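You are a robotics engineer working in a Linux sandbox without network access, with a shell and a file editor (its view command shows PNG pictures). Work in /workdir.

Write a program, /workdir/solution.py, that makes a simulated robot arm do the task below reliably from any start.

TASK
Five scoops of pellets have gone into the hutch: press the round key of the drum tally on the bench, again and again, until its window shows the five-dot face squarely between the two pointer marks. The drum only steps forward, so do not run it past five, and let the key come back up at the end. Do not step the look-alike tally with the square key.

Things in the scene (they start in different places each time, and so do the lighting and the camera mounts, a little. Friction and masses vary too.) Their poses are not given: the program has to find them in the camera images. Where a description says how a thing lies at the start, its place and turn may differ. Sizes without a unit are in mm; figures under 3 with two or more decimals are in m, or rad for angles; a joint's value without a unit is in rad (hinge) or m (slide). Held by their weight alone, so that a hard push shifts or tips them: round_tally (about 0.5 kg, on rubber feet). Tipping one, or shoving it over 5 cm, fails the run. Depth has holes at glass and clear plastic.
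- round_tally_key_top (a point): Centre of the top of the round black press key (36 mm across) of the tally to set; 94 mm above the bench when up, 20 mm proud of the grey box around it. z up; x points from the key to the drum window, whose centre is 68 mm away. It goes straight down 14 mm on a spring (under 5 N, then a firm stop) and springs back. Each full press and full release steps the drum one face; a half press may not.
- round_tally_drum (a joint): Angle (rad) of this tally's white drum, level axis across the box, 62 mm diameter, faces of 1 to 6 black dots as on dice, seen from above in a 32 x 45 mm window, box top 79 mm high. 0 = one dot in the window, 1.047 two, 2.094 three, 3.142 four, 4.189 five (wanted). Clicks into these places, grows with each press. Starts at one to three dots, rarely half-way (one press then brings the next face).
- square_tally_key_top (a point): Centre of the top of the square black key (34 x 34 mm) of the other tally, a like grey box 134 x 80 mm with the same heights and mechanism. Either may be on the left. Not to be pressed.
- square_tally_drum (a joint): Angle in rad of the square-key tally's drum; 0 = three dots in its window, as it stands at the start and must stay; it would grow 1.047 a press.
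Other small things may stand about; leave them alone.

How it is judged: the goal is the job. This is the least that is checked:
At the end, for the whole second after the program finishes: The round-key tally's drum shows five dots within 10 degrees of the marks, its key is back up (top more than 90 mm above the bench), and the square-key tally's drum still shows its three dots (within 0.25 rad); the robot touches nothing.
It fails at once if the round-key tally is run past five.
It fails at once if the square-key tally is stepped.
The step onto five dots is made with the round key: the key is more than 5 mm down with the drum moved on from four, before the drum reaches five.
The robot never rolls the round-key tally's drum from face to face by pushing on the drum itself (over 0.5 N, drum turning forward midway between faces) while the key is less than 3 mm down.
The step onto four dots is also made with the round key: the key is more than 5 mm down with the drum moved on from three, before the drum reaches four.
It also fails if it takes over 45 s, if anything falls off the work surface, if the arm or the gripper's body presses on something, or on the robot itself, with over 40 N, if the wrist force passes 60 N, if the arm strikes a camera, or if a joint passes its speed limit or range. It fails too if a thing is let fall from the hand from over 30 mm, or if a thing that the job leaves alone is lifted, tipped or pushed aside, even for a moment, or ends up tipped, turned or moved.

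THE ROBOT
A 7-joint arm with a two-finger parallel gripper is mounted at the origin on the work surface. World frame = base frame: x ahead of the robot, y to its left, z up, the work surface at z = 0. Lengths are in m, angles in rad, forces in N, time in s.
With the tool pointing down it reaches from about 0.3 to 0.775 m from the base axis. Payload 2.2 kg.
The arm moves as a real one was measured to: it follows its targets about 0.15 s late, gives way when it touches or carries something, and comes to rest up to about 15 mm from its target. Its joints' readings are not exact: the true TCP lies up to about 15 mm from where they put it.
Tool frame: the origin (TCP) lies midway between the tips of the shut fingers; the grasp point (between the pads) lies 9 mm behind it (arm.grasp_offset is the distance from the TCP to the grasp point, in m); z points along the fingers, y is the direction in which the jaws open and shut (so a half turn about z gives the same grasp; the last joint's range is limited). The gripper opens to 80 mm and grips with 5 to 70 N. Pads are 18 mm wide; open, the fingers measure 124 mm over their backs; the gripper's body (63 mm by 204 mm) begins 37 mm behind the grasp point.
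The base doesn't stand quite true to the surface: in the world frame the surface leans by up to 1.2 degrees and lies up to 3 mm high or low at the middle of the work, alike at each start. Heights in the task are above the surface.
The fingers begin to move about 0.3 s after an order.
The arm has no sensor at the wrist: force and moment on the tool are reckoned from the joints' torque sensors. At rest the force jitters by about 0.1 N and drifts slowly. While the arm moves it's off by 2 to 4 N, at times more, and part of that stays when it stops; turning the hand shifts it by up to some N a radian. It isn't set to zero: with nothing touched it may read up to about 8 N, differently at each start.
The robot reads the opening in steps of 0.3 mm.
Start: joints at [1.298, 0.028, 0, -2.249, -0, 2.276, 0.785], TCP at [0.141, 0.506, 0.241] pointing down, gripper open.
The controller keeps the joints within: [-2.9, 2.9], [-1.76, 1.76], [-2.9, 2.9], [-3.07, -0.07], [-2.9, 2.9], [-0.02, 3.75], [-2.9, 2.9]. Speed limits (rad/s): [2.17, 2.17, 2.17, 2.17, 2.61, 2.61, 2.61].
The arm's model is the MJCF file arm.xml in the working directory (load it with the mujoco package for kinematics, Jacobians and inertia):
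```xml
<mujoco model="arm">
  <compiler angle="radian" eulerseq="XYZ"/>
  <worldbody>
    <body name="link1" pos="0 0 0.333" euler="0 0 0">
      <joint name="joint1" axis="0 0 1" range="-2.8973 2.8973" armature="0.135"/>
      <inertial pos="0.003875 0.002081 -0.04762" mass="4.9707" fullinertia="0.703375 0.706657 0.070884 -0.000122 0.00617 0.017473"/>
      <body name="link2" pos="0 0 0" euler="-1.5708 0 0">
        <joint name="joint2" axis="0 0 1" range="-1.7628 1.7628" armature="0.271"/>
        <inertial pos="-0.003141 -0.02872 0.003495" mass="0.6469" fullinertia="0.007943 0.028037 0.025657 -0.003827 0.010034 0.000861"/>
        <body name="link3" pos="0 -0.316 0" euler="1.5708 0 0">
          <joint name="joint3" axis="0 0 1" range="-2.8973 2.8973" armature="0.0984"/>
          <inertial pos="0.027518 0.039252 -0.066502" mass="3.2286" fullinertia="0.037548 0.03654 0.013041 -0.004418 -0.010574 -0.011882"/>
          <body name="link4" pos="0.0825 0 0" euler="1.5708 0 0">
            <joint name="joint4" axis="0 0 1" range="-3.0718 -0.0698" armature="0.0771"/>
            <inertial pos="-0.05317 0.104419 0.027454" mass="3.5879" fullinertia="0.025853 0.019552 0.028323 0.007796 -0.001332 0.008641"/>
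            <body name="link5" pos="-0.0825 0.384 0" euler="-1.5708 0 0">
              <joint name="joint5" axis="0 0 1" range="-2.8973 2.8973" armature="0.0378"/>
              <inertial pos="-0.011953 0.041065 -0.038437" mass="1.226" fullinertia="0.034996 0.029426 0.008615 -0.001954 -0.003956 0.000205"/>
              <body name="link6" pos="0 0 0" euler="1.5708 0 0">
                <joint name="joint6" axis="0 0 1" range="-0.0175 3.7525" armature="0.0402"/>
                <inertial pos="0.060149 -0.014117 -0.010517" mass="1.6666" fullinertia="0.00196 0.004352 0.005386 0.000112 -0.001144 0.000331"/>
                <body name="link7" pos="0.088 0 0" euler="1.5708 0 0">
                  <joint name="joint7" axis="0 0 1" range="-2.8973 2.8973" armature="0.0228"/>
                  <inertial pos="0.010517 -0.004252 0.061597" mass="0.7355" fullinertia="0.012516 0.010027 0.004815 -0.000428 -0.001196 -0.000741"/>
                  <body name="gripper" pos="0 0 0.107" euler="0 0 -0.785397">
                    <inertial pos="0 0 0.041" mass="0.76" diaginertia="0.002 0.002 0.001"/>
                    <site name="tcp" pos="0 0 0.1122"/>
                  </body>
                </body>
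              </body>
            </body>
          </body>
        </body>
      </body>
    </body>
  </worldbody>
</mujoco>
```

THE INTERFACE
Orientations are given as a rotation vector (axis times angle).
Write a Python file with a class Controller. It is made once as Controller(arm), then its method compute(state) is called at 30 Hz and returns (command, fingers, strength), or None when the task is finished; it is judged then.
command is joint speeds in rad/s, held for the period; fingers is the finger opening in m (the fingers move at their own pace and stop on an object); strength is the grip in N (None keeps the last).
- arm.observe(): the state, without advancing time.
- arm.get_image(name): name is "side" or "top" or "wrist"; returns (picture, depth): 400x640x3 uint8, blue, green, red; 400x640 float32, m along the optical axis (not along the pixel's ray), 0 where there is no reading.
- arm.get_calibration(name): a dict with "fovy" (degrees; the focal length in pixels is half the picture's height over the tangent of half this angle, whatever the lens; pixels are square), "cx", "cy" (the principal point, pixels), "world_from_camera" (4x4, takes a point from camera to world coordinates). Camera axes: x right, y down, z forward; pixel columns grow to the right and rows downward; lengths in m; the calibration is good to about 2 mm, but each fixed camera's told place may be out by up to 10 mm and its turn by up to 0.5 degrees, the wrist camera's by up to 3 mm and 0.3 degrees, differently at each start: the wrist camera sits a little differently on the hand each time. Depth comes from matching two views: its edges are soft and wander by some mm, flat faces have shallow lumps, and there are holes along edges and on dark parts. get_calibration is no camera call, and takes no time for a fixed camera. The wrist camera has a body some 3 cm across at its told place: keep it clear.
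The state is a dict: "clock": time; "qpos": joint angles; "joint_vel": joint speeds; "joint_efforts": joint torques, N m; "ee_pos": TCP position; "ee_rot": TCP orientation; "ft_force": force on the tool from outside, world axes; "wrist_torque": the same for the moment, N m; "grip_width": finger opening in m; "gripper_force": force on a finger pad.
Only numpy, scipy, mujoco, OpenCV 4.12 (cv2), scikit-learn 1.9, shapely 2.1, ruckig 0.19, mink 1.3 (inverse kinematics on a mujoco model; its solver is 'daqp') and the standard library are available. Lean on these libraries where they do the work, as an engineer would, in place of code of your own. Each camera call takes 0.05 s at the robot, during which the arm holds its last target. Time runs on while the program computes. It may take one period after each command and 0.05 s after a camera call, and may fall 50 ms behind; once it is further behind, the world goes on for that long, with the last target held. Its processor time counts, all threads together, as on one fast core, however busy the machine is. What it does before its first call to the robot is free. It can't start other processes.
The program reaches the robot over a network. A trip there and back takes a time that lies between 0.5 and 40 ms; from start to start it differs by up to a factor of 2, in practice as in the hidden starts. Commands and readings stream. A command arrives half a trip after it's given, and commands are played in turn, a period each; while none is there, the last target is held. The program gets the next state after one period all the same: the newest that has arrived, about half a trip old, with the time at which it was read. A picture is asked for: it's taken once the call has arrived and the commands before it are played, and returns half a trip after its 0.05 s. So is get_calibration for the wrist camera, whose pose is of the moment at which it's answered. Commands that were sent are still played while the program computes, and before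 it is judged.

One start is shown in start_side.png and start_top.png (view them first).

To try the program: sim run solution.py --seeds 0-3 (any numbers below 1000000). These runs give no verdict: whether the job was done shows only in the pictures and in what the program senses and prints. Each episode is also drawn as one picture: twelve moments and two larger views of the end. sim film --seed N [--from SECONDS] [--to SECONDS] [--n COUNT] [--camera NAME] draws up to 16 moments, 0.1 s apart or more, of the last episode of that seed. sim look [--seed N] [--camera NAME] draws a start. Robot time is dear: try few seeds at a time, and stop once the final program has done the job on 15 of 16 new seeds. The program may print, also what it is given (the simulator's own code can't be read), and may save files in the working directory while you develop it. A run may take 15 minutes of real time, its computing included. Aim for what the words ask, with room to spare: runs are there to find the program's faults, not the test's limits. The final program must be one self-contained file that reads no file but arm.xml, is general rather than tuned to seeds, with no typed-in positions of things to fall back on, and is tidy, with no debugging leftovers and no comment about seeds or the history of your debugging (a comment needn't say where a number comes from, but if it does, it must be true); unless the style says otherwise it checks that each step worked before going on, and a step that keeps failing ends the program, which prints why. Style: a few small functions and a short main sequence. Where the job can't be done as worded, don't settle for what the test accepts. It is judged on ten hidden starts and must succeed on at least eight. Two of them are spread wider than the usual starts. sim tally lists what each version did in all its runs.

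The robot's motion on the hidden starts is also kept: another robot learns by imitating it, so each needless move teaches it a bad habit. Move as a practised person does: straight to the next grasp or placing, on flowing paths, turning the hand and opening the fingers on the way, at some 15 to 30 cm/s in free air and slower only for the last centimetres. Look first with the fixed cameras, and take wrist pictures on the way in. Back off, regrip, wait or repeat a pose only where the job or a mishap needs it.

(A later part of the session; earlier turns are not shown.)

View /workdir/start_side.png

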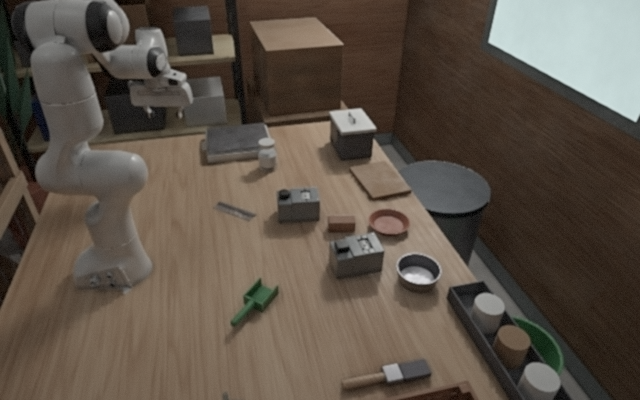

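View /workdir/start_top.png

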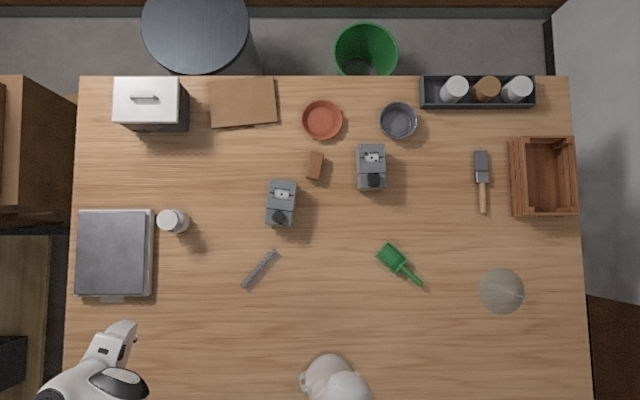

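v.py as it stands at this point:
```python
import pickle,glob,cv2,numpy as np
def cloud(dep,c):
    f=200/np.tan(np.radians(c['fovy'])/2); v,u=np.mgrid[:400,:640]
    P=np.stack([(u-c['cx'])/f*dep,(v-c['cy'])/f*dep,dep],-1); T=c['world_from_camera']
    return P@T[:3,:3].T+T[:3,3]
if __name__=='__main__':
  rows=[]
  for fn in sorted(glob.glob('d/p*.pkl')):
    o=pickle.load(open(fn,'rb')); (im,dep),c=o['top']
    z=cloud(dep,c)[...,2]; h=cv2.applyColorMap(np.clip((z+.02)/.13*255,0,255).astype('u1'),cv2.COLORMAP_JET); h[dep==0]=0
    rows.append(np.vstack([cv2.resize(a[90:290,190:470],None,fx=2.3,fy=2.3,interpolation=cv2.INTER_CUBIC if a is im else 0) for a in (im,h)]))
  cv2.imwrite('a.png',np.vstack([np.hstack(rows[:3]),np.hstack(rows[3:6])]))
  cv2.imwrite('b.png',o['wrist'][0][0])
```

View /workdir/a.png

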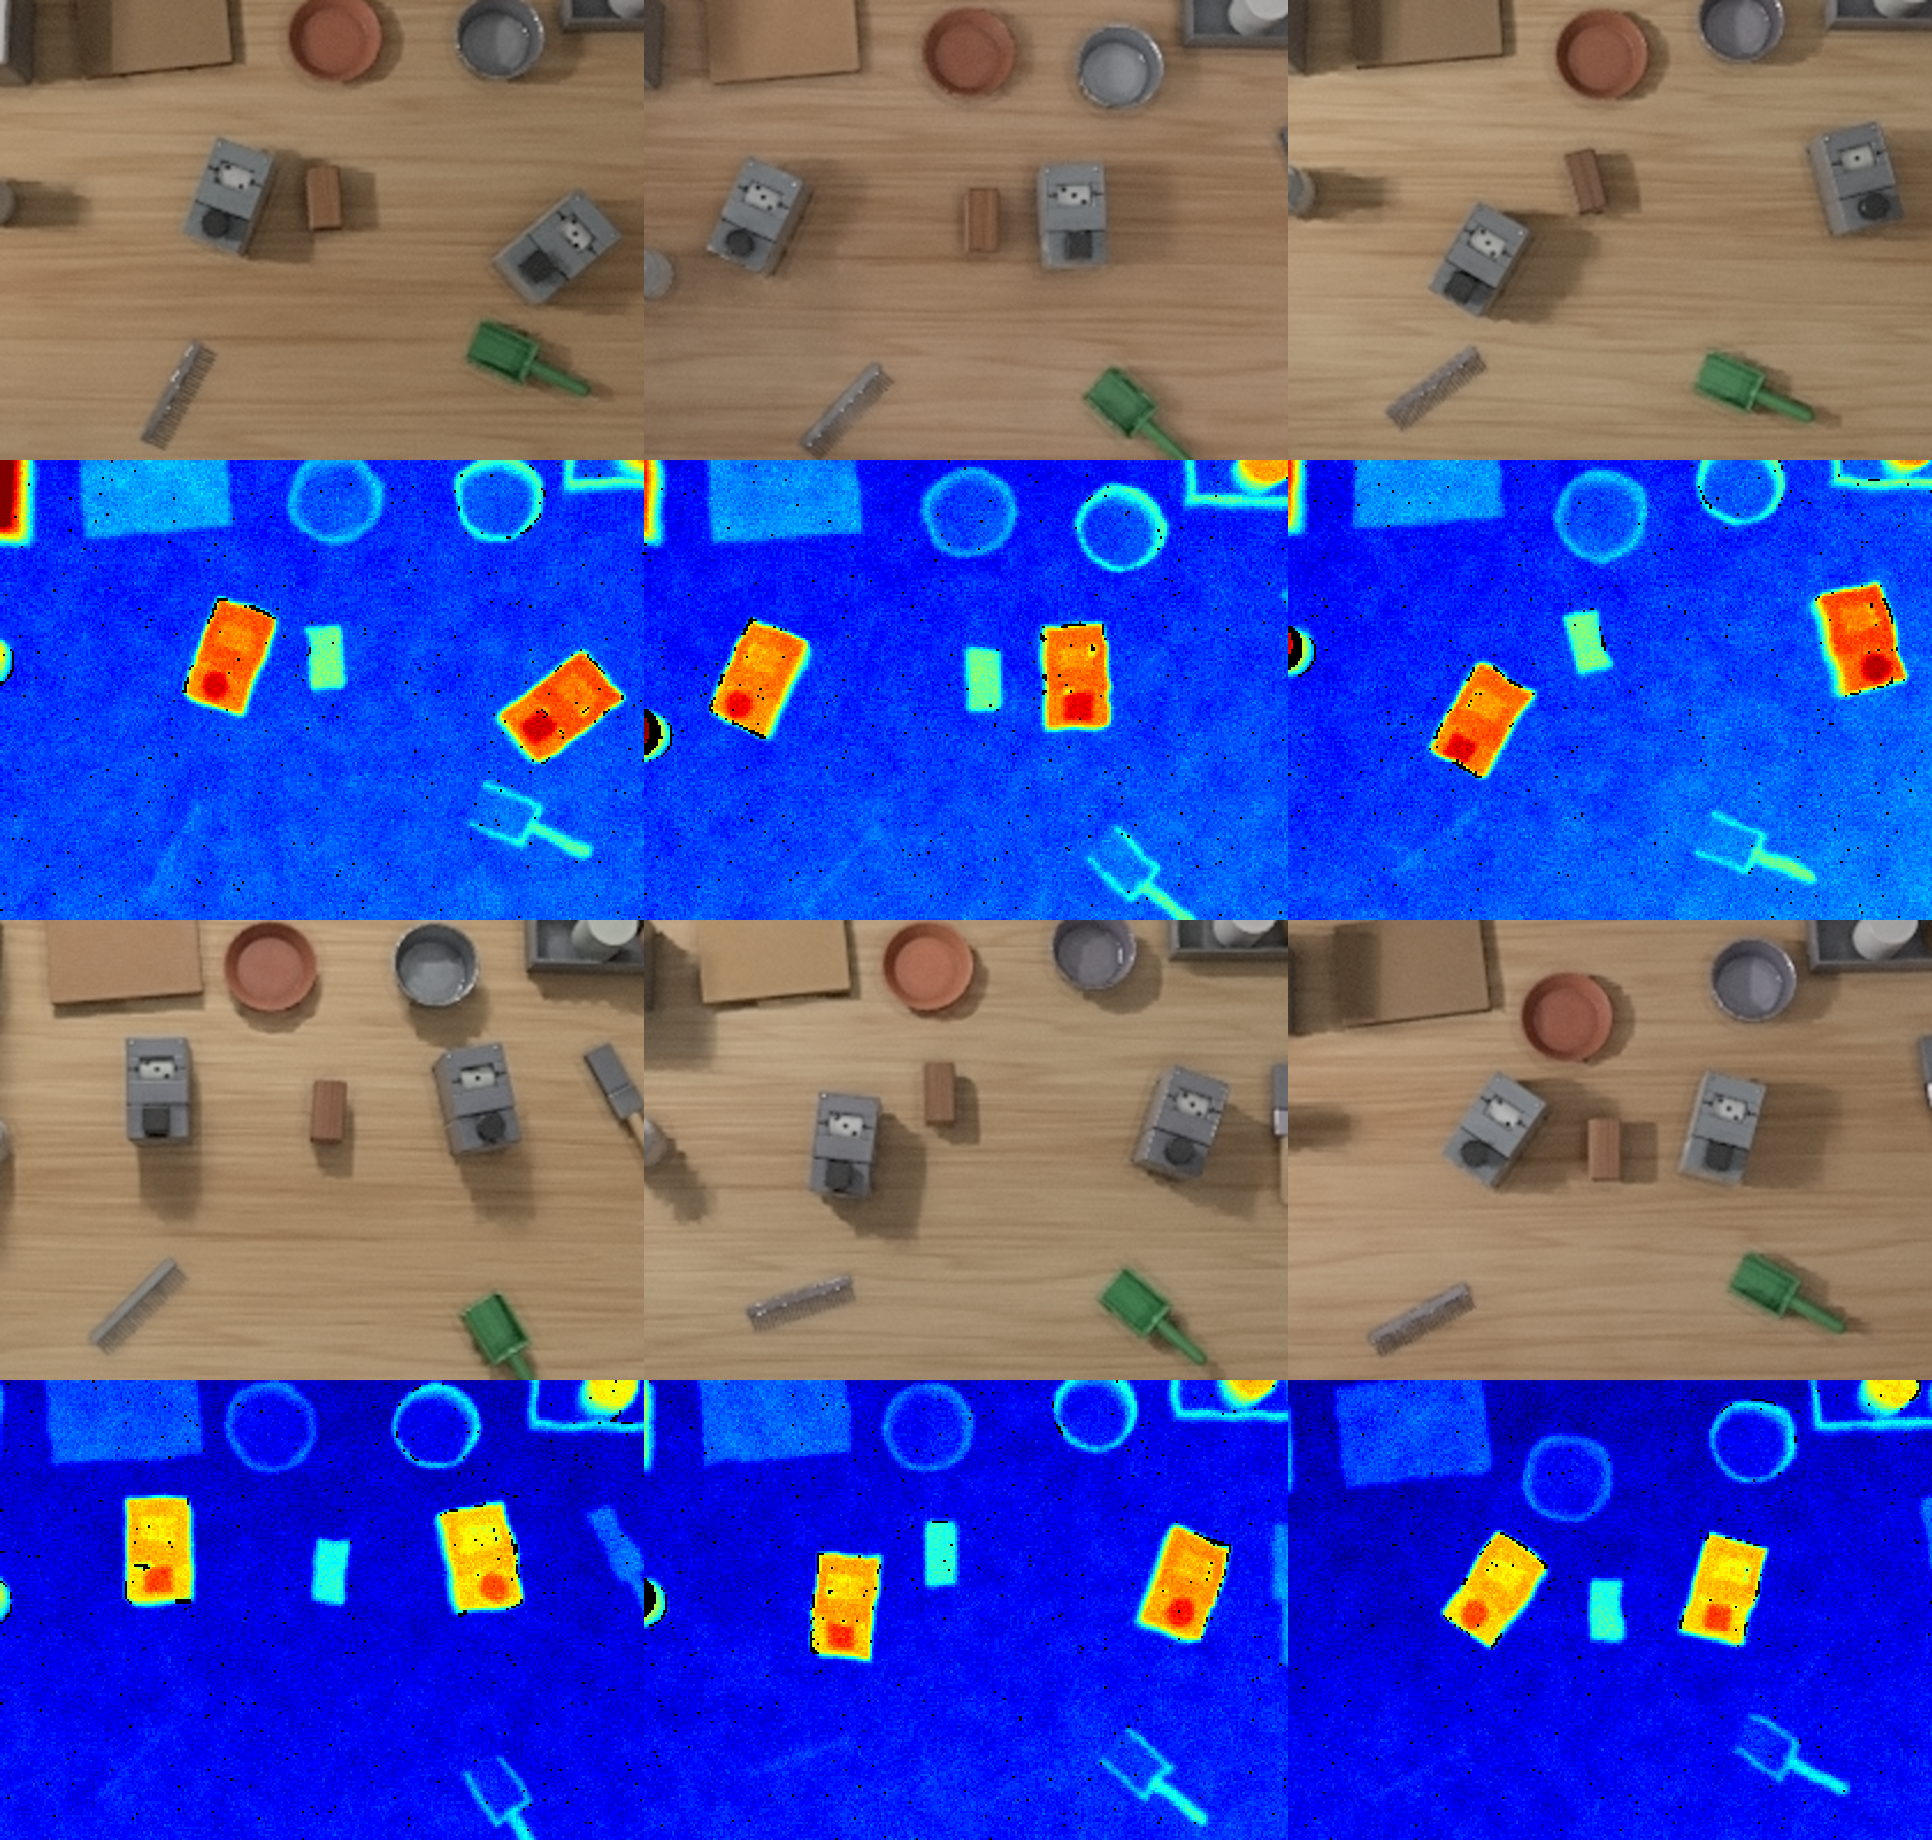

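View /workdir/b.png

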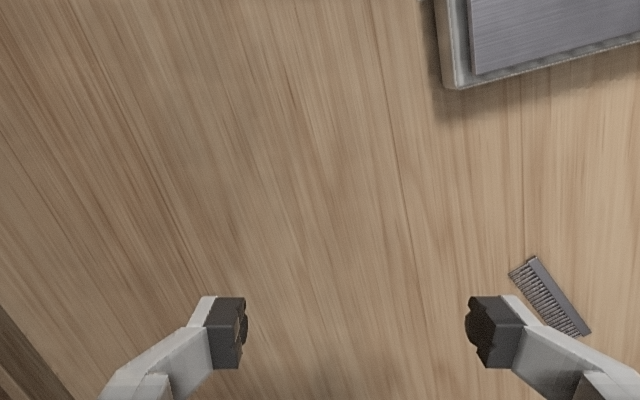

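```bash
cd /workdir; cat > v2.py <<'E'
import pickle,glob,cv2,numpy as np
from v import cloud
from scipy.spatial.transform import Rotation as Ro
def rect(im,c,o,yaw,xs,ys):
    X,Y=np.meshgrid(xs,ys,indexing='ij');ca,sa=np.cos(yaw),np.sin(yaw)
    P=np.stack([o[0]+ca*X-sa*Y,o[1]+sa*X+ca*Y,o[2]+0*X],-1);T=c['world_from_camera']
    Q=(P-T[:3,3])@T[:3,:3];f=200/np.tan(np.radians(c['fovy'])/2)
    return cv2.remap(im,(Q[...,0]/Q[...,2]*f+c['cx']).astype('f4'),(Q[...,1]/Q[...,2]*f+c['cy']).astype('f4'),cv2.INTER_CUBIC)
if __name__=='__main__':
  out=[]
  for fn in sorted(glob.glob('d/p*.pkl')):
    o=pickle.load(open(fn,'rb')); (im,dep),c=o['top']
    P=cloud(cv2.medianBlur(dep,3),c)
    m=(abs(P[...,2])<.03)&(P[...,0]>.25)&(P[...,0]<.75)&(abs(P[...,1])<.4)
    A=np.dstack([P[...,:2],np.ones((400,640))])
    for t in (.01,.005,.004):
        k=np.linalg.lstsq(A[m],P[m][:,2],rcond=None)[0];h=P[...,2]-A@k;m&=abs(h)<t
    n,l=cv2.connectedComponents(((h>.06)&(h<.11)).astype('u1'))
    for i in range(1,n):
        p=P[l==i]
        if len(p)<300: continue
        (x,y),(a,b),an=cv2.minAreaRect(p[:,:2].astype('f4'))
        if a<b:a,b,an=b,a,an+90
        if abs(a-.134)>.03 or abs(b-.08)>.025: continue
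        an=(an+90)%180-90
        print(fn,np.round([x,y,a,b,an,np.median(h[l==i])],3),k.round(4))
        z=k@[x,y,1]+.094
        out.append(rect(im,c,[x,y,z],np.radians(an),np.arange(.08,-.08,-.0004),np.arange(.06,-.06,-.0004)))
  cv2.imwrite('a.png',cv2.convertScaleAbs(np.vstack([np.hstack(out[:6]),np.hstack(out[6:12])]),alpha=1.6))
  s=o['state'];R=Ro.from_rotvec(s['ee_rot']).as_matrix();T=o['wrist'][1]['world_from_camera']
  print(R.T@T[:3,:3],R.T@(T[:3,3]-s['ee_pos']))
E
python v2.py
```

View /workdir/a.png

```text
d/p0_87981.pkl [  0.598   0.157   0.139   0.084 -20.22    0.078] [-0.0121 -0.0024  0.0108]
d/p0_87981.pkl [  0.53   -0.274   0.141   0.083 -52.886   0.077] [-0.0121 -0.0024  0.0108]
d/p1_51328.pkl [  0.574   0.287   0.138   0.086 -23.04    0.076] [-0.0181 -0.0049  0.0126]
d/p1_51328.pkl [ 0.579 -0.138  0.138  0.083  3.074  0.076] [-0.0181 -0.0049  0.0126]
d/p2_53005.pkl [ 0.611 -0.34   0.136  0.092 14.231  0.077] [-0.0171 -0.0109  0.0134]
d/p2_53005.pkl [  0.494   0.172   0.136   0.085 -30.054   0.077] [-0.0171 -0.0109  0.0134]
d/p3_3738.pkl [0.634 0.22  0.137 0.085 0.58  0.077] [-0.015   0.0017  0.0008]
d/p3_3738.pkl [ 0.631 -0.209  0.142  0.088 10.6    0.076] [-0.015   0.0017  0.0008]
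d/p4_16093.pkl [  0.582  -0.302   0.138   0.087 -22.176   0.077] [-0.0148 -0.0053  0.0037]
d/p4_16093.pkl [ 0.558  0.162  0.135  0.083 -6.391  0.077] [-0.0148 -0.0053  0.0037]
d/p5_42787.pkl [  0.603   0.15    0.14    0.085 -32.387   0.077] [-0.0154 -0.0025  0.001 ]
d/p5_42787.pkl [  0.594  -0.156   0.137   0.087 -18.863   0.076] [-0.0154 -0.0025  0.001 ]
[[-1.74828233e-04 -9.31674197e-01 -3.63294867e-01]
 [ 9.99999653e-01  1.32941649e-04 -8.22159914e-04]
 [ 8.14282196e-04 -3.63294884e-01  9.31673851e-01]] [ 0.07876661 -0.01513132 -0.09380437]
```

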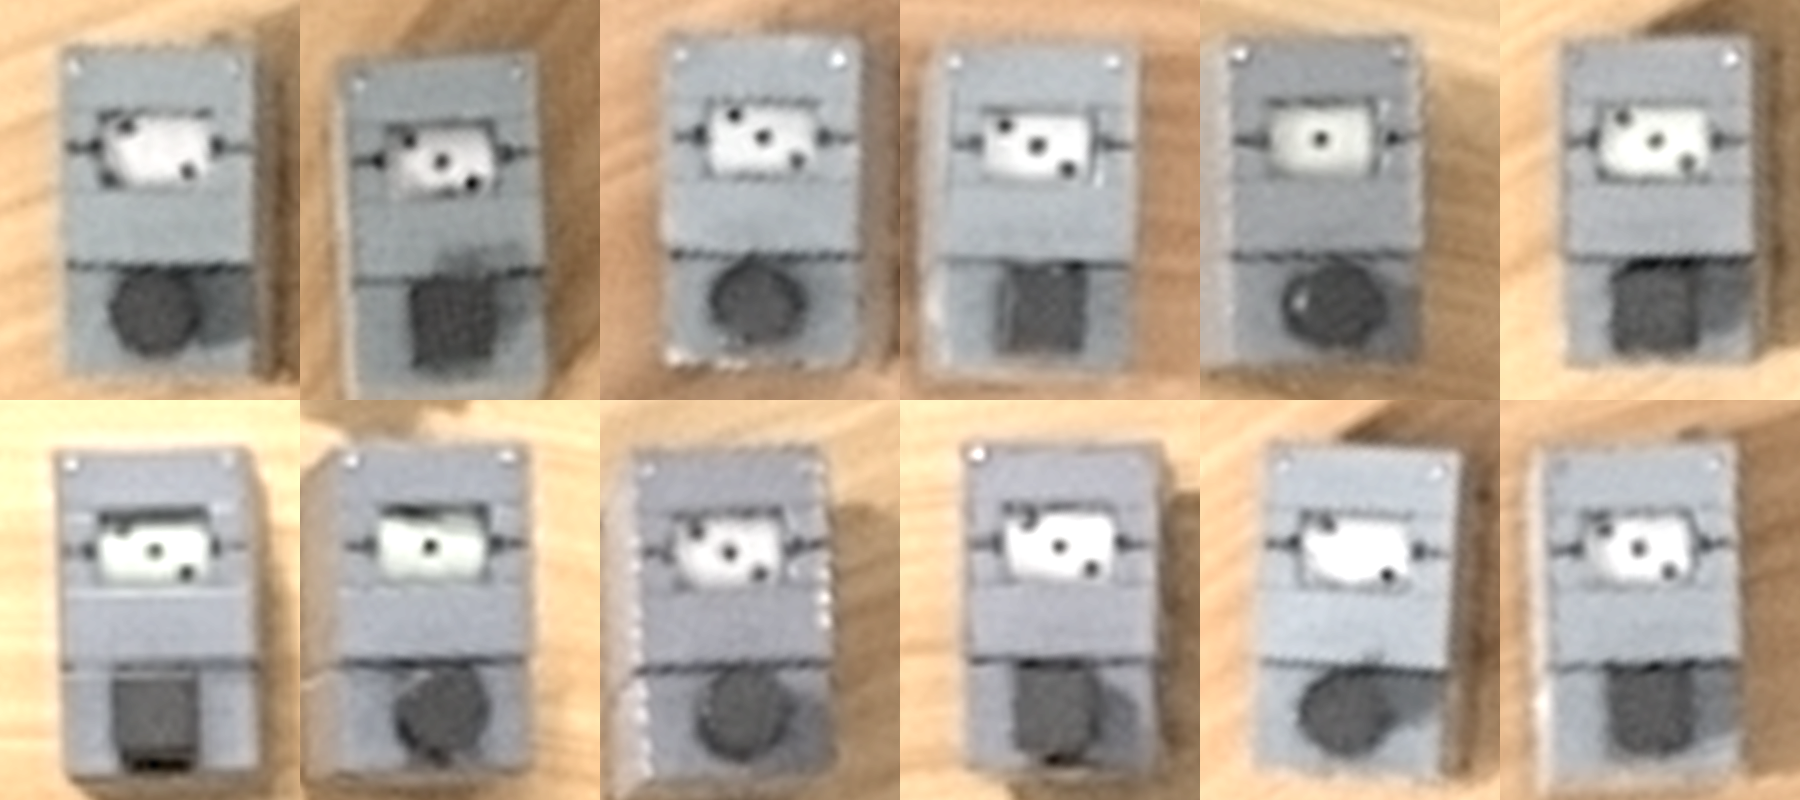

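```bash
cd /workdir; cat > base.py <<'E'
"""Step the round-key drum tally to five dots by pressing its key with the shut fingers."""
from collections import namedtuple

import cv2
import mink
import mujoco
import numpy as np
import ruckig
from scipy.ndimage import map_coordinates
from scipy.spatial.transform import Rotation

DT = 1 / 30

# The tally (m). Its frame: origin at the centre of the key top, x towards the window, z up.
BOX_SIZE = np.array([0.134, 0.080])
BOX_HEIGHT = 0.079
KEY_HEIGHT = 0.094
KEY_RADIUS = 0.018
KEY_HALF_SIDE = 0.017
KEY_TRAVEL = 0.014
WINDOW_X = 0.068
DRUM_RADIUS = 0.031

Tally = namedtuple("Tally", "key yaw roundness")


class Failure(Exception):
    """A step that cannot be completed; the message says why."""


def turn(yaw):
    return Rotation.from_euler("z", yaw).as_matrix()


def wrap(angle):
    return (angle + np.pi) % (2 * np.pi) - np.pi


class View:
    """A picture with its depth and the camera's pose."""

    def __init__(self, picture, depth, calibration, pose):
        self.grey = cv2.cvtColor(picture, cv2.COLOR_BGR2GRAY).astype(np.float32)
        self.depth, self.pose = depth, pose
        self.focal = depth.shape[0] / 2 / np.tan(np.radians(calibration["fovy"]) / 2)
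        self.centre = np.array([calibration["cx"], calibration["cy"]])

    def cloud(self, step=1):
        """World point of every step-th pixel; NaN where there is no depth."""
        depth = cv2.medianBlur(self.depth, 3)[::step, ::step]
        rows, cols = np.indices(depth.shape) * step
        rays = np.dstack([(cols - self.centre[0]) / self.focal, (rows - self.centre[1]) / self.focal, np.ones(depth.shape)])
        return (rays * np.where(depth > 0, depth, np.nan)[..., None]) @ self.pose[:3, :3].T + self.pose[:3, 3]

    def sample(self, points):
        """Brightness at world points; NaN outside the picture."""
        local = (points - self.pose[:3, 3]) @ self.pose[:3, :3]
        pixels = local[..., :2] / local[..., 2:] * self.focal + self.centre
        return map_coordinates(self.grey, [pixels[..., 1], pixels[..., 0]], order=1, cval=np.nan)


def heights_above_bench(points):
    """Height of each point over a plane fitted to the bench."""
    basis = np.dstack([points[..., :2], np.ones(points.shape[:2])])
    few, z = basis[::4, ::4], points[::4, ::4, 2]
    reach = np.hypot(few[..., 0], few[..., 1])
    bench = (abs(z) < 0.04) & (reach > 0.25) & (reach < 0.8)
    for tolerance in (0.012, 0.006, 0.004):
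        plane = np.linalg.lstsq(few[bench], z[bench], rcond=None)[0]
        bench &= abs(z - few @ plane) < tolerance
    return points[..., 2] - basis @ plane


def fit_key(view, key, yaw, span):
    """Fit a round and a square outline to the dark key near `key`: its centre, and how much better round fits."""
    angles = np.linspace(0, 2 * np.pi, 48, endpoint=False)
    rays = np.c_[np.cos(angles), np.sin(angles), 0 * angles]
    longest = abs(rays).max(axis=1, keepdims=True)
    outlines = [(rays * KEY_RADIUS, rays),
                (rays * KEY_HALF_SIDE / longest, np.sign(rays) * (abs(rays) > longest - 1e-6))]
    steps = np.linspace(-span, span, 17)
    centres = key + np.stack(np.meshgrid(steps, steps, [0]), -1).reshape(-1, 3)
    fits = []
    for outline, normals in outlines:
        inner, outer = (view.sample(centres[:, None] + (outline + gap * normals) @ turn(yaw).T) for gap in (-0.002, 0.002))
        contrast = np.nan_to_num(np.log((outer + 1) / (inner + 1)))
        score = np.clip(contrast, -0.3, 0.3).mean(axis=1)
        fits.append((score.max(), centres[score.argmax()]))
    return max(fits, key=lambda fit: fit[0])[1], fits[0][0] - fits[1][0]


def find_tallies(view):
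    """The tally-sized boxes with a raised key in the top view, the roundest key first."""
    points = view.cloud()
    height = heights_above_bench(points)
    raised = cv2.morphologyEx(((height > 0.06) & (height < 0.11)).astype(np.uint8), cv2.MORPH_CLOSE, np.ones((3, 3)))
    count, labels, stats, _ = cv2.connectedComponentsWithStats(raised)
    tallies = []
    for label in np.flatnonzero(stats[1:, cv2.CC_STAT_AREA] > 400) + 1:
        mask = (labels == label) & np.isfinite(height)
        box, box_height = points[mask], height[mask]
        centre, size, angle = cv2.minAreaRect(box[:, :2].astype(np.float32))
        on_key = box_height > KEY_HEIGHT - 0.007
        if (abs(np.sort(size)[::-1] - BOX_SIZE).max() > 0.025 or abs(np.median(box_height) - BOX_HEIGHT) > 0.008
                or not 0.03 < on_key.mean() < 0.25):
            continue
        key = np.median(box[on_key], axis=0)
        key[2] = np.median(box[:, 2] - box_height) + KEY_HEIGHT
        yaw = np.radians(angle if size[0] > size[1] else angle + 90)
        if (centre - key[:2]) @ turn(yaw)[:2, 0] < 0:
            yaw += np.pi
        key, roundness = fit_key(view, key, yaw, 0.006)
        tallies.append(Tally(key, wrap(yaw), roundness))
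    return sorted(tallies, key=lambda tally: -tally.roundness)
E
cat > t1.py <<'E'
from base import *
import pickle,glob,time
for fn in sorted(glob.glob('d/p*.pkl')):
    o=pickle.load(open(fn,'rb')); (im,dep),c=o['top'];t=time.time()
    print([(t.key.round(3),round(np.degrees(t.yaw)),round(float(t.roundness),3)) for t in find_tallies(View(im,dep,c,c['world_from_camera']))],time.time()-t)
E
python t1.py
cat base.py > probe2.py; cat >> probe2.py <<'E'
import pickle,os,time
class Controller:
    def __init__(s,arm):
        s.arm=arm
        s.m=mujoco.MjModel.from_xml_path('arm.xml');s.cfg=mink.Configuration(s.m)
        s.task=mink.FrameTask('tcp','site',1.,1.);s.post=mink.PostureTask(s.m,[0,0,.05,0,0,0,0])
        s.st=arm.observe();s.cfg.update(s.st['qpos']);s.post.set_target(s.st['qpos'])
        s.cal=arm.get_calibration('wrist')
        s.log=[];s.pics=[];s.g=s.main()
        s.otg=ruckig.Ruckig(4,DT);s.inp=ruckig.InputParameter(4);s.out=ruckig.OutputParameter(4)
        R=Rotation.from_rotvec(s.st['ee_rot']).as_matrix()
        s.inp.current_position=[*s.st['ee_pos'],np.arctan2(R[1,0],R[0,0])];s.st0=s.st
    def move(s,goal,v=.28,vend=0):
        s.inp.target_position=list(goal);s.inp.target_velocity=[0,0,vend,0];s.inp.max_velocity=[v,v,v,1.2];s.inp.max_acceleration=[.8,.8,.8,3];s.inp.max_jerk=[6,6,6,20]
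        while True:
            r=s.otg.update(s.inp,s.out);s.out.pass_to_input(s.inp);p=np.array(s.out.new_position)
            s.task.set_target(mink.SE3.from_rotation_and_translation(mink.SO3.from_matrix(turn(p[3])@np.diag([1,-1,-1.])),p[:3]))
            dq=mink.solve_ik(s.cfg,[s.task,s.post],DT,'daqp',1e-6);s.cfg.integrate_inplace(dq,DT)
            yield dq
            if r!=ruckig.Result.Working:return
    def wait(s,n):
        for i in range(n): yield np.zeros(7)
    def pic(s):
        a=s.arm.observe();im=s.arm.get_image('wrist');s.pics.append((im,a,s.arm.observe()))
    def main(s):
        c=s.arm.get_calibration('top');t=find_tallies(View(*s.arm.get_image('top'),c,c['world_from_camera']))[0];print(t);s.t=tuple(t)
        at=lambda h:[*(t.key+[0,0,h]),t.yaw]
        for i,d in enumerate(s.move(at(.07))):
            yield d
            if i in(55,):s.pic()
        s.pic();yield from s.wait(15);s.pic()
        yield from s.move(at(.025),.1);yield from s.wait(15);s.pic()
        for k in range(2):
            f0=s.st['ft_force'][2]
            for d in s.move(at(-.05),.02 if k==0 else .05):
                yield d
                if s.st['ft_force'][2]-f0>12:break
            s.inp.current_velocity=[0]*4;s.inp.current_acceleration=[0]*4
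            yield from s.wait(12);s.pic()
            yield from s.move(at(.025),.03 if k==0 else .1);s.pic();yield from s.wait(12);s.pic()
    def compute(s,st):
        s.st=st;d=next(s.g,None)
        if d is None:
            pickle.dump(dict(log=s.log,pics=s.pics,cal=s.cal,t=s.t,st0=s.st0),open('d/r%d.pkl'%len(os.listdir('d')),'wb'));return None
        s.log.append((st,list(s.inp.current_position),s.cfg.q.copy()))
        return d,0.,20.
E
sim run probe2.py --seeds 2-3; ls d pics
```

```text
[(array([0.557, 0.17 , 0.097]), -20, 0.018), (array([ 0.5  , -0.236,  0.099]), -53, -0.039)] 0.036997318267822266
[(array([0.537, 0.3  , 0.095]), -23, 0.013), (array([ 0.537, -0.136,  0.097]), 3, -0.063)] 0.023906230926513672
[(array([ 0.569, -0.342,  0.101]), 14, 0.003), (array([0.457, 0.191, 0.097]), -30, -0.099)] 0.02748584747314453
[(array([ 0.583, -0.214,  0.085]), 11, 0.016), (array([0.584, 0.218, 0.086]), 1, -0.082)] 0.02047109603881836
[(array([ 0.542, -0.283,  0.091]), -23, 0.034), (array([0.517, 0.163, 0.089]), -6, -0.04)] 0.0216372013092041
[(array([0.567, 0.174, 0.085]), -32, 0.023), (array([ 0.553, -0.143,  0.086]), -19, -0.06)] 0.018200159072875977
seed 2: ran (13.05 s)
  peaks (forces smoothed over 0.04 s; joint_speed as a share of its limit): {'wrist_N': 16.77, 'joint_speed': 0.34}
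  printed:
    Tally(key=array([0.55576532, 0.16929484, 0.09726756]), yaw=np.float64(-0.38281036509709665), roundness=np.float32(0.008821309))
seed 3: ran (14.65 s)
  peaks (forces smoothed over 0.04 s; joint_speed as a share of its limit): {'wrist_N': 14.68, 'joint_speed': 0.43}
  printed:
    Tally(key=array([ 0.568988  , -0.34209349,  0.10098221]), yaw=np.float64(0.2600246572487208), roundness=np.float32(0.009078905))
seed 2 drawn, picture: /workdir/pics/film_8_2.png
seed 3 drawn, picture: /workdir/pics/film_8_3.png
2 run
d:
p0_87981.pkl
p1_51328.pkl
p2_53005.pkl
p3_3738.pkl
p4_16093.pkl
p5_42787.pkl
r6.pkl
r7.pkl

pics:
film_8_2.png
film_8_3.png
```

```bash
cd /workdir; cat > t2.py <<'E'
import pickle,cv2,numpy as np
np.set_printoptions(precision=1,suppress=True,linewidth=150)
ims=[]
for fn in ('d/r6.pkl','d/r7.pkl'):
    o=pickle.load(open(fn,'rb'));k=o['t'][0]
    ims+=[o['pics'][i][0][0] for i in (0,2,3,4,6,9)]
    print([(round(a['clock'],3),round(b['clock'],3)) for _,a,b in o['pics']])
    for st,p,q in o['log'][60::3 if fn[-5]=='6' else 6]: print('%.2f'%st['clock'],(p[:3]-k)*1e3,(st['ee_pos']-k)*1e3,st['ft_force'])
cv2.imwrite('a.png',np.vstack([np.hstack(ims[i:i+3]) for i in range(0,12,3)]))
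E
python t2.py
```

View /workdir/a.png

```text
[(1.925, 1.975), (2.075, 2.125), (2.625, 2.683), (3.917, 3.967), (6.767, 6.825), (8.558, 8.608), (9.008, 9.058), (10.458, 10.517), (11.25, 11.3), (11.7, 11.75)]
2.16 [ 0. -0. 70.] [-0.4 -4.5 68.1] [-1.5 -2.  -2.5]
2.26 [ 0. -0. 70.] [-0.7 -1.  68.2] [-2.5 -1.2 -1.8]
2.36 [ 0. -0. 70.] [-0.4 -0.1 68.6] [-2.4 -1.7 -1.6]
2.46 [ 0. -0. 70.] [-0.3 -0.1 68.7] [-2.4 -1.6 -1.7]
2.56 [ 0. -0. 70.] [-0.3 -0.1 68.7] [-2.4 -1.5 -1.8]
2.72 [ 0.  -0.  69.7] [-0.3 -0.1 68.7] [-2.4 -1.6 -1.7]
2.82 [ 0.  -0.  65.5] [-0.3 -0.1 68.7] [-2.2 -1.6 -1.7]
2.92 [ 0.  -0.  56.2] [-0.4 -0.1 68.6] [-2.  -1.5 -1.5]
3.02 [ 0.  -0.  46.2] [-1.  -0.3 66.3] [-1.8 -1.5 -0.5]
3.12 [ 0.  -0.  36.2] [-3.  -1.  58.7] [-1.3 -1.5 -0.7]
3.22 [ 0.  -0.  27.8] [-3.7 -1.2 47.7] [-1.1 -2.  -0.9]
3.32 [ 0.  -0.  25.1] [-3.6 -1.2 35.9] [-0.9 -1.7 -0.7]
3.42 [ 0. -0. 25.] [-3.4 -1.2 26.5] [ 0.2 -1.3 -2.3]
3.52 [ 0. -0. 25.] [-3.1 -1.1 22.6] [-0.3 -2.1 -1.8]
3.62 [ 0. -0. 25.] [-2.5 -0.9 23. ] [-0.3 -2.2 -0.5]
3.72 [ 0. -0. 25.] [-2.  -0.8 23.3] [-0.6 -2.2 -0.9]
3.82 [ 0. -0. 25.] [-2.  -0.8 23.4] [-0.6 -2.1 -0.9]
3.92 [ 0. -0. 25.] [-2.  -0.8 23.4] [-0.7 -2.1 -0.9]
4.07 [ 0.  -0.  23.5] [-2.  -0.8 23.4] [-0.5 -2.1 -0.9]
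4.17 [ 0.  -0.  21.5] [-2.  -0.8 23.4] [-0.6 -2.2 -0.9]
4.27 [ 0.  -0.  19.5] [-2.  -0.8 23.4] [-0.5 -2.1 -0.8]
4.37 [ 0.  -0.  17.5] [-2.1 -0.8 23. ] [-0.1 -2.1 -0.5]
4.47 [ 0.  -0.  15.5] [-2.3 -0.9 21.6] [ 0.3 -1.4 -0.1]
4.57 [ 0.  -0.  13.5] [-2.3 -0.9 19.3] [ 0.1 -0.9  0.5]
4.67 [ 0.  -0.  11.5] [-2.4 -0.9 16.8] [-0.  -1.   0.1]
4.77 [ 0.  -0.   9.5] [-2.4 -0.9 14.6] [ 0.3 -1.1 -0.3]
4.87 [ 0.  -0.   7.5] [-2.4 -0.9 12.6] [ 0.5 -1.1 -0.2]
4.97 [ 0.  -0.   5.5] [-2.3 -0.9 10.8] [ 0.4 -1.3 -0.3]
5.07 [ 0.  -0.   3.5] [-2.4 -0.9  8.9] [ 0.1 -1.  -0.7]
5.17 [ 0.  -0.   1.5] [-2.4 -0.9  6.9] [ 0.1 -1.1 -0.1]
5.27 [ 0.  -0.  -0.5] [-2.4 -0.9  5.2] [-0.5 -1.3  0.2]
5.37 [ 0.  -0.  -2.5] [-2.4 -1.   4.1] [-1.8 -0.7  2.1]
5.47 [ 0.  -0.  -4.5] [-2.4 -1.   3.3] [-1.8 -0.8  2.1]
5.57 [ 0.  -0.  -6.5] [-2.4 -1.   1.7] [-1.9 -0.4  2. ]
5.67 [ 0.  -0.  -8.5] [-2.4 -1.  -0.7] [-1.6 -0.4  1.4]
5.77 [  0.   -0.  -10.5] [-2.4 -1.  -3.4] [-1.5 -0.8  1.5]
5.87 [  0.   -0.  -12.5] [-2.4 -1.  -5.8] [-1.8 -0.7  1.8]
5.97 [  0.   -0.  -14.5] [-2.3 -0.9 -7.2] [-5.5 -1.6  7.9]
6.07 [  0.   -0.  -16.5] [-2.3 -0.9 -7.2] [-5.3 -1.3  7.7]
6.17 [  0.   -0.  -18.5] [-2.3 -0.9 -7.2] [-5.3 -1.2  7.9]
6.27 [  0.   -0.  -20.5] [-2.4 -0.9 -7.3] [-5.2 -1.4  9.7]
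6.37 [  0.   -0.  -21.8] [-2.4 -0.9 -7.4] [-5.3 -1.4 11.4]
6.47 [  0.   -0.  -21.8] [-2.4 -0.9 -7.5] [-5.6 -1.3 12.8]
6.57 [  0.   -0.  -21.8] [-2.4 -0.9 -7.5] [-5.7 -1.3 12.8]
6.67 [  0.   -0.  -21.8] [-2.4 -0.9 -7.5] [-5.6 -1.4 12.8]
6.77 [  0.   -0.  -21.8] [-2.4 -0.9 -7.5] [-5.6 -1.3 12.7]
6.92 [  0.  -0. -20.] [-2.4 -0.9 -7.5] [-5.5 -1.2 12.8]
7.03 [  0.  -0. -17.] [-2.4 -0.9 -7.5] [-5.6 -1.3 12.7]
7.12 [  0.  -0. -14.] [-2.4 -0.9 -7.4] [-5.8 -1.4 12.8]
7.22 [  0.  -0. -11.] [-2.3 -0.9 -7.3] [-5.8 -1.4 10.4]
7.33 [ 0. -0. -8.] [-2.3 -0.9 -7.2] [-5.7 -1.4  8. ]
7.42 [ 0. -0. -5.] [-2.2 -0.9 -7.1] [-5.4 -1.3  5.4]
7.53 [ 0. -0. -2.] [-2.2 -0.8 -6.9] [-4.5 -1.3  2.7]
7.62 [ 0. -0.  1.] [-1.9 -0.8 -6.5] [-3.7 -1.3  1. ]
7.72 [ 0. -0.  4.] [-0.9 -0.4 -4.6] [-3.2 -1.7 -0.7]
7.83 [ 0. -0.  7.] [ 0.3 -0.1 -1.7] [-3.3 -1.1 -1.3]
7.92 [ 0. -0. 10.] [1.5 0.3 1.4] [-2.5 -1.5 -2.4]
8.03 [ 0. -0. 13.] [2.6 0.7 4.2] [-2.6 -2.  -1.3]
8.12 [ 0. -0. 16.] [3.6 1.  7. ] [-2.5 -1.2 -1.1]
8.22 [ 0. -0. 19.] [4.6 1.3 9.6] [-2.  -1.3 -2.6]
8.32 [ 0. -0. 22.] [ 5.4  1.6 12.1] [-1.9 -1.  -3. ]
8.43 [ 0.  -0.  24.7] [ 5.8  1.7 14.7] [-1.1 -1.2 -2.8]
8.53 [ 0. -0. 25.] [ 5.9  1.7 17.8] [-1.2 -1.5 -3.1]
8.68 [ 0. -0. 25.] [ 5.8  1.7 21.3] [-1.4 -1.7 -2.8]
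8.78 [ 0. -0. 25.] [ 5.7  1.7 21.6] [-1.3 -2.  -3.4]
8.88 [ 0. -0. 25.] [ 5.6  1.6 21.6] [-1.1 -2.  -3.1]
8.97 [ 0. -0. 25.] [ 5.6  1.6 21.6] [-1.  -2.  -3.1]
9.12 [ 0. -0. 24.] [ 5.5  1.6 21.6] [-1.  -2.  -3.2]
9.22 [ 0.  -0.  19.6] [ 5.5  1.6 21.6] [-1.  -2.  -3.3]
9.32 [ 0.  -0.  14.6] [ 5.3  1.5 21.4] [-0.8 -1.9 -2.7]
9.43 [ 0.  -0.   9.6] [ 3.7  1.  19.6] [-1.1 -1.9 -1.7]
9.53 [ 0.  -0.   4.6] [ 1.6  0.4 15.6] [-1.8 -2.6 -1.5]
9.62 [ 0.  -0.  -0.4] [-0.3 -0.2 10.3] [-2.  -1.2 -0.3]
9.72 [ 0.  -0.  -5.4] [-2.1 -0.8  5. ] [-0.5 -0.9  0.1]
9.82 [  0.   -0.  -10.4] [-2.2 -0.8  1.7] [-1.2 -0.3  1.3]
9.93 [  0.   -0.  -15.4] [-2.2 -0.8 -1.7] [-1.1 -0.6 -0.2]
10.03 [  0.   -0.  -20.4] [-2.2 -0.8 -6.5] [-0.6  0.1  0.5]
10.12 [  0.   -0.  -20.4] [-1.9 -0.6 -7.4] [-5.4 -2.1  8.9]
10.22 [  0.   -0.  -20.4] [-1.9 -0.7 -7.5] [-5.7 -2.1 10.7]
10.32 [  0.   -0.  -20.4] [-1.9 -0.7 -7.5] [-5.7 -2.2 10.8]
10.43 [  0.   -0.  -20.4] [-1.9 -0.7 -7.5] [-5.7 -2.2 10.8]
10.58 [  0.   -0.  -19.4] [-1.9 -0.7 -7.5] [-5.6 -2.3 10.8]
10.68 [  0.   -0.  -13.1] [-1.9 -0.7 -7.5] [-5.8 -2.2 10.8]
10.78 [ 0.  -0.  -3.3] [-1.9 -0.6 -7.4] [-5.4 -2.1  8.1]
10.88 [ 0.  -0.   6.7] [-1.7 -0.6 -6.9] [-3.9 -2.2 -0.9]
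10.98 [ 0.  -0.  16.6] [-0.3 -0.1 -4.8] [-2.9 -2.7 -2.5]
11.08 [ 0.  -0.  23.6] [3.2 0.9 2.4] [-1.  -1.6 -3.3]
11.18 [ 0. -0. 25.] [ 5.6  1.7 12.3] [-1.2 -1.  -2.7]
11.33 [ 0. -0. 25.] [ 5.9  1.8 23.3] [-1.6 -1.7 -1.1]
11.43 [ 0. -0. 25.] [ 5.6  1.7 24.3] [-1.8 -1.4 -2.2]
11.53 [ 0. -0. 25.] [ 5.1  1.6 24. ] [-1.7 -1.8 -2.1]
11.63 [ 0. -0. 25.] [ 5.1  1.6 24. ] [-1.9 -1.7 -2. ]
[(1.925, 1.975), (3.642, 3.692), (4.192, 4.25), (5.483, 5.533), (8.367, 8.417), (10.15, 10.208), (10.608, 10.658), (12.058, 12.108), (12.842, 12.9), (13.3, 13.35)]
2.11 [-176.7  345.8   98.3] [-204.3  387.3  104.1] [-0.  -0.5 -0.8]
2.31 [-150.1  289.8   94.3] [-182.5  342.9  103.2] [-0.3  0.4  0.1]
2.51 [-123.5  233.8   90.3] [-156.3  284.3  100.9] [ 0.4 -0.2 -0.3]
2.71 [-96.8 177.8  86.3] [-129.5  229.1   96.5] [-0.3  0.  -0.9]
2.91 [-70.2 121.8  82.4] [-101.6  173.1   92.2] [ 0.9 -0.7 -0.2]
3.11 [-43.5  65.8  78.4] [-73.3 116.4  87.4] [ 1.7 -0.4 -0.6]
3.31 [-16.9  18.2  74.4] [-47.1  60.9  83.3] [-0.3 -0.8  0.4]
3.51 [-0.5  0.5 70.4] [-21.6  14.1  78.6] [ 1.5 -2.   0.4]
3.76 [ 0.  0. 70.] [-0.1 -2.2 68. ] [ 0.3 -0.1 -0.6]
3.96 [ 0.  0. 70.] [ 1.6 -2.1 68.3] [-0.1  0.3 -0.2]
4.16 [ 0.  0. 70.] [ 1.7 -2.1 68.7] [-0.2  0.2 -0.2]
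4.42 [ 0.   0.  62.7] [ 1.6 -2.1 68.6] [-0.3  0.2 -0.2]
4.62 [ 0.   0.  42.9] [ 0.6 -1.5 64. ] [0.9 0.2 1.8]
4.82 [ 0.   0.  26.3] [-3.6  1.  42.7] [0.1 1.1 1.6]
5.02 [ 0.  0. 25.] [-3.7  1.  24.9] [ 0.2 -0.5 -1. ]
5.22 [ 0.  0. 25.] [-2.7  0.4 24.2] [ 1.  -0.1 -0.8]
5.42 [ 0.  0. 25.] [-2.2  0.1 24.7] [ 1.   0.1 -0.8]
5.67 [ 0.   0.  22.8] [-2.2  0.1 24.7] [ 1.   0.1 -0.7]
5.87 [ 0.   0.  18.8] [-2.3  0.1 24.4] [ 1.3  0.1 -0.8]
6.07 [ 0.   0.  14.8] [-2.8  0.5 21. ] [ 1.3  0.6 -0. ]
6.27 [ 0.   0.  10.8] [-2.9  0.5 16.2] [1.4 0.6 0.9]
6.47 [0.  0.  6.8] [-2.8  0.4 12.4] [1.6 0.5 1.4]
6.67 [0.  0.  2.8] [-2.8  0.4  8.5] [1.5 0.7 2.5]
6.87 [ 0.   0.  -1.2] [-2.8  0.4  5. ] [0.1 0.3 3.5]
7.07 [ 0.   0.  -5.2] [-2.9  0.3  3.4] [0.1 0.5 4.6]
7.27 [ 0.   0.  -9.2] [-2.9  0.3 -1. ] [ 1.  -0.2  3.3]
7.47 [  0.    0.  -13.2] [-2.8  0.3 -6.2] [ 0.2 -0.5  2.4]
7.67 [  0.    0.  -17.2] [-2.8  0.2 -7. ] [-1.7  0.8  7.1]
7.87 [ -0.    0.  -21.2] [-2.8  0.2 -7.1] [-1.8  0.6  9.9]
8.07 [ -0.    0.  -22.5] [-2.9  0.2 -7.4] [-2.4  0.8 13.2]
8.27 [ -0.    0.  -22.5] [-2.9  0.2 -7.3] [-2.4  0.8 13. ]
8.52 [ -0.    0.  -20.6] [-2.9  0.2 -7.3] [-2.4  0.8 13. ]
8.72 [ -0.    0.  -14.6] [-2.8  0.2 -7.3] [-2.9  1.1 12.8]
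8.92 [-0.   0.  -8.6] [-2.7  0.1 -7. ] [-3.1  1.7  8.6]
9.12 [-0.   0.  -2.6] [-2.6  0.1 -6.7] [-1.6  1.1  3.3]
9.32 [-0.   0.   3.4] [-0.9 -0.9 -4.3] [-1.1  0.6  1.2]
9.52 [-0.   0.   9.4] [ 1.1 -2.1  1.5] [-0.  -0.4  0.2]
9.72 [-0.   0.  15.4] [ 2.8 -3.1  7.2] [ 0.3 -0.4  0.5]
9.92 [-0.   0.  21.4] [ 4.2 -4.  12.2] [ 0.4 -0.5 -0.4]
10.12 [-0.  0. 25.] [ 5.2 -4.5 17.9] [ 0.8 -0.1 -0.2]
10.38 [-0.  0. 25.] [ 5.1 -4.4 22.2] [ 0.8 -1.1 -0.6]
10.57 [-0.  0. 25.] [ 4.9 -4.3 22.1] [ 0.5 -0.8 -0.5]
10.82 [-0.   0.  19.6] [ 4.9 -4.3 22.1] [ 0.6 -0.9 -0.4]
11.03 [-0.   0.   9.6] [ 3.5 -3.5 20.1] [ 1.4 -1.2  0.4]
11.22 [-0.   0.  -0.4] [ 0.2 -1.5 10.3] [ 1.  -1.5  0.8]
11.43 [ -0.    0.  -10.4] [-1.4 -0.7  2. ] [ 2.  -1.6  1.9]
11.62 [ -0.    0.  -20.4] [-1.8 -0.5 -6.1] [ 1.5 -1.   2. ]
11.82 [ -0.    0.  -20.4] [-1.5 -0.9 -7.4] [-2.8  1.2 11.5]
12.03 [ -0.    0.  -20.4] [-1.5 -0.9 -7.4] [-2.9  1.2 11.5]
12.28 [ -0.    0.  -13.1] [-1.5 -0.9 -7.4] [-2.8  1.2 11.4]
12.47 [-0.   0.   6.7] [-1.2 -1.  -6.7] [-1.5  0.5  1.3]
12.68 [-0.   0.  23.6] [ 3.1 -3.5  3.5] [-0.2 -1.  -0.6]
12.93 [-0.  0. 25.] [ 5.3 -4.8 24.5] [ 0.3 -0.2 -0.2]
13.13 [-0.  0. 25.] [ 4.6 -4.4 24.6] [ 0.6 -0.3 -1. ]
```

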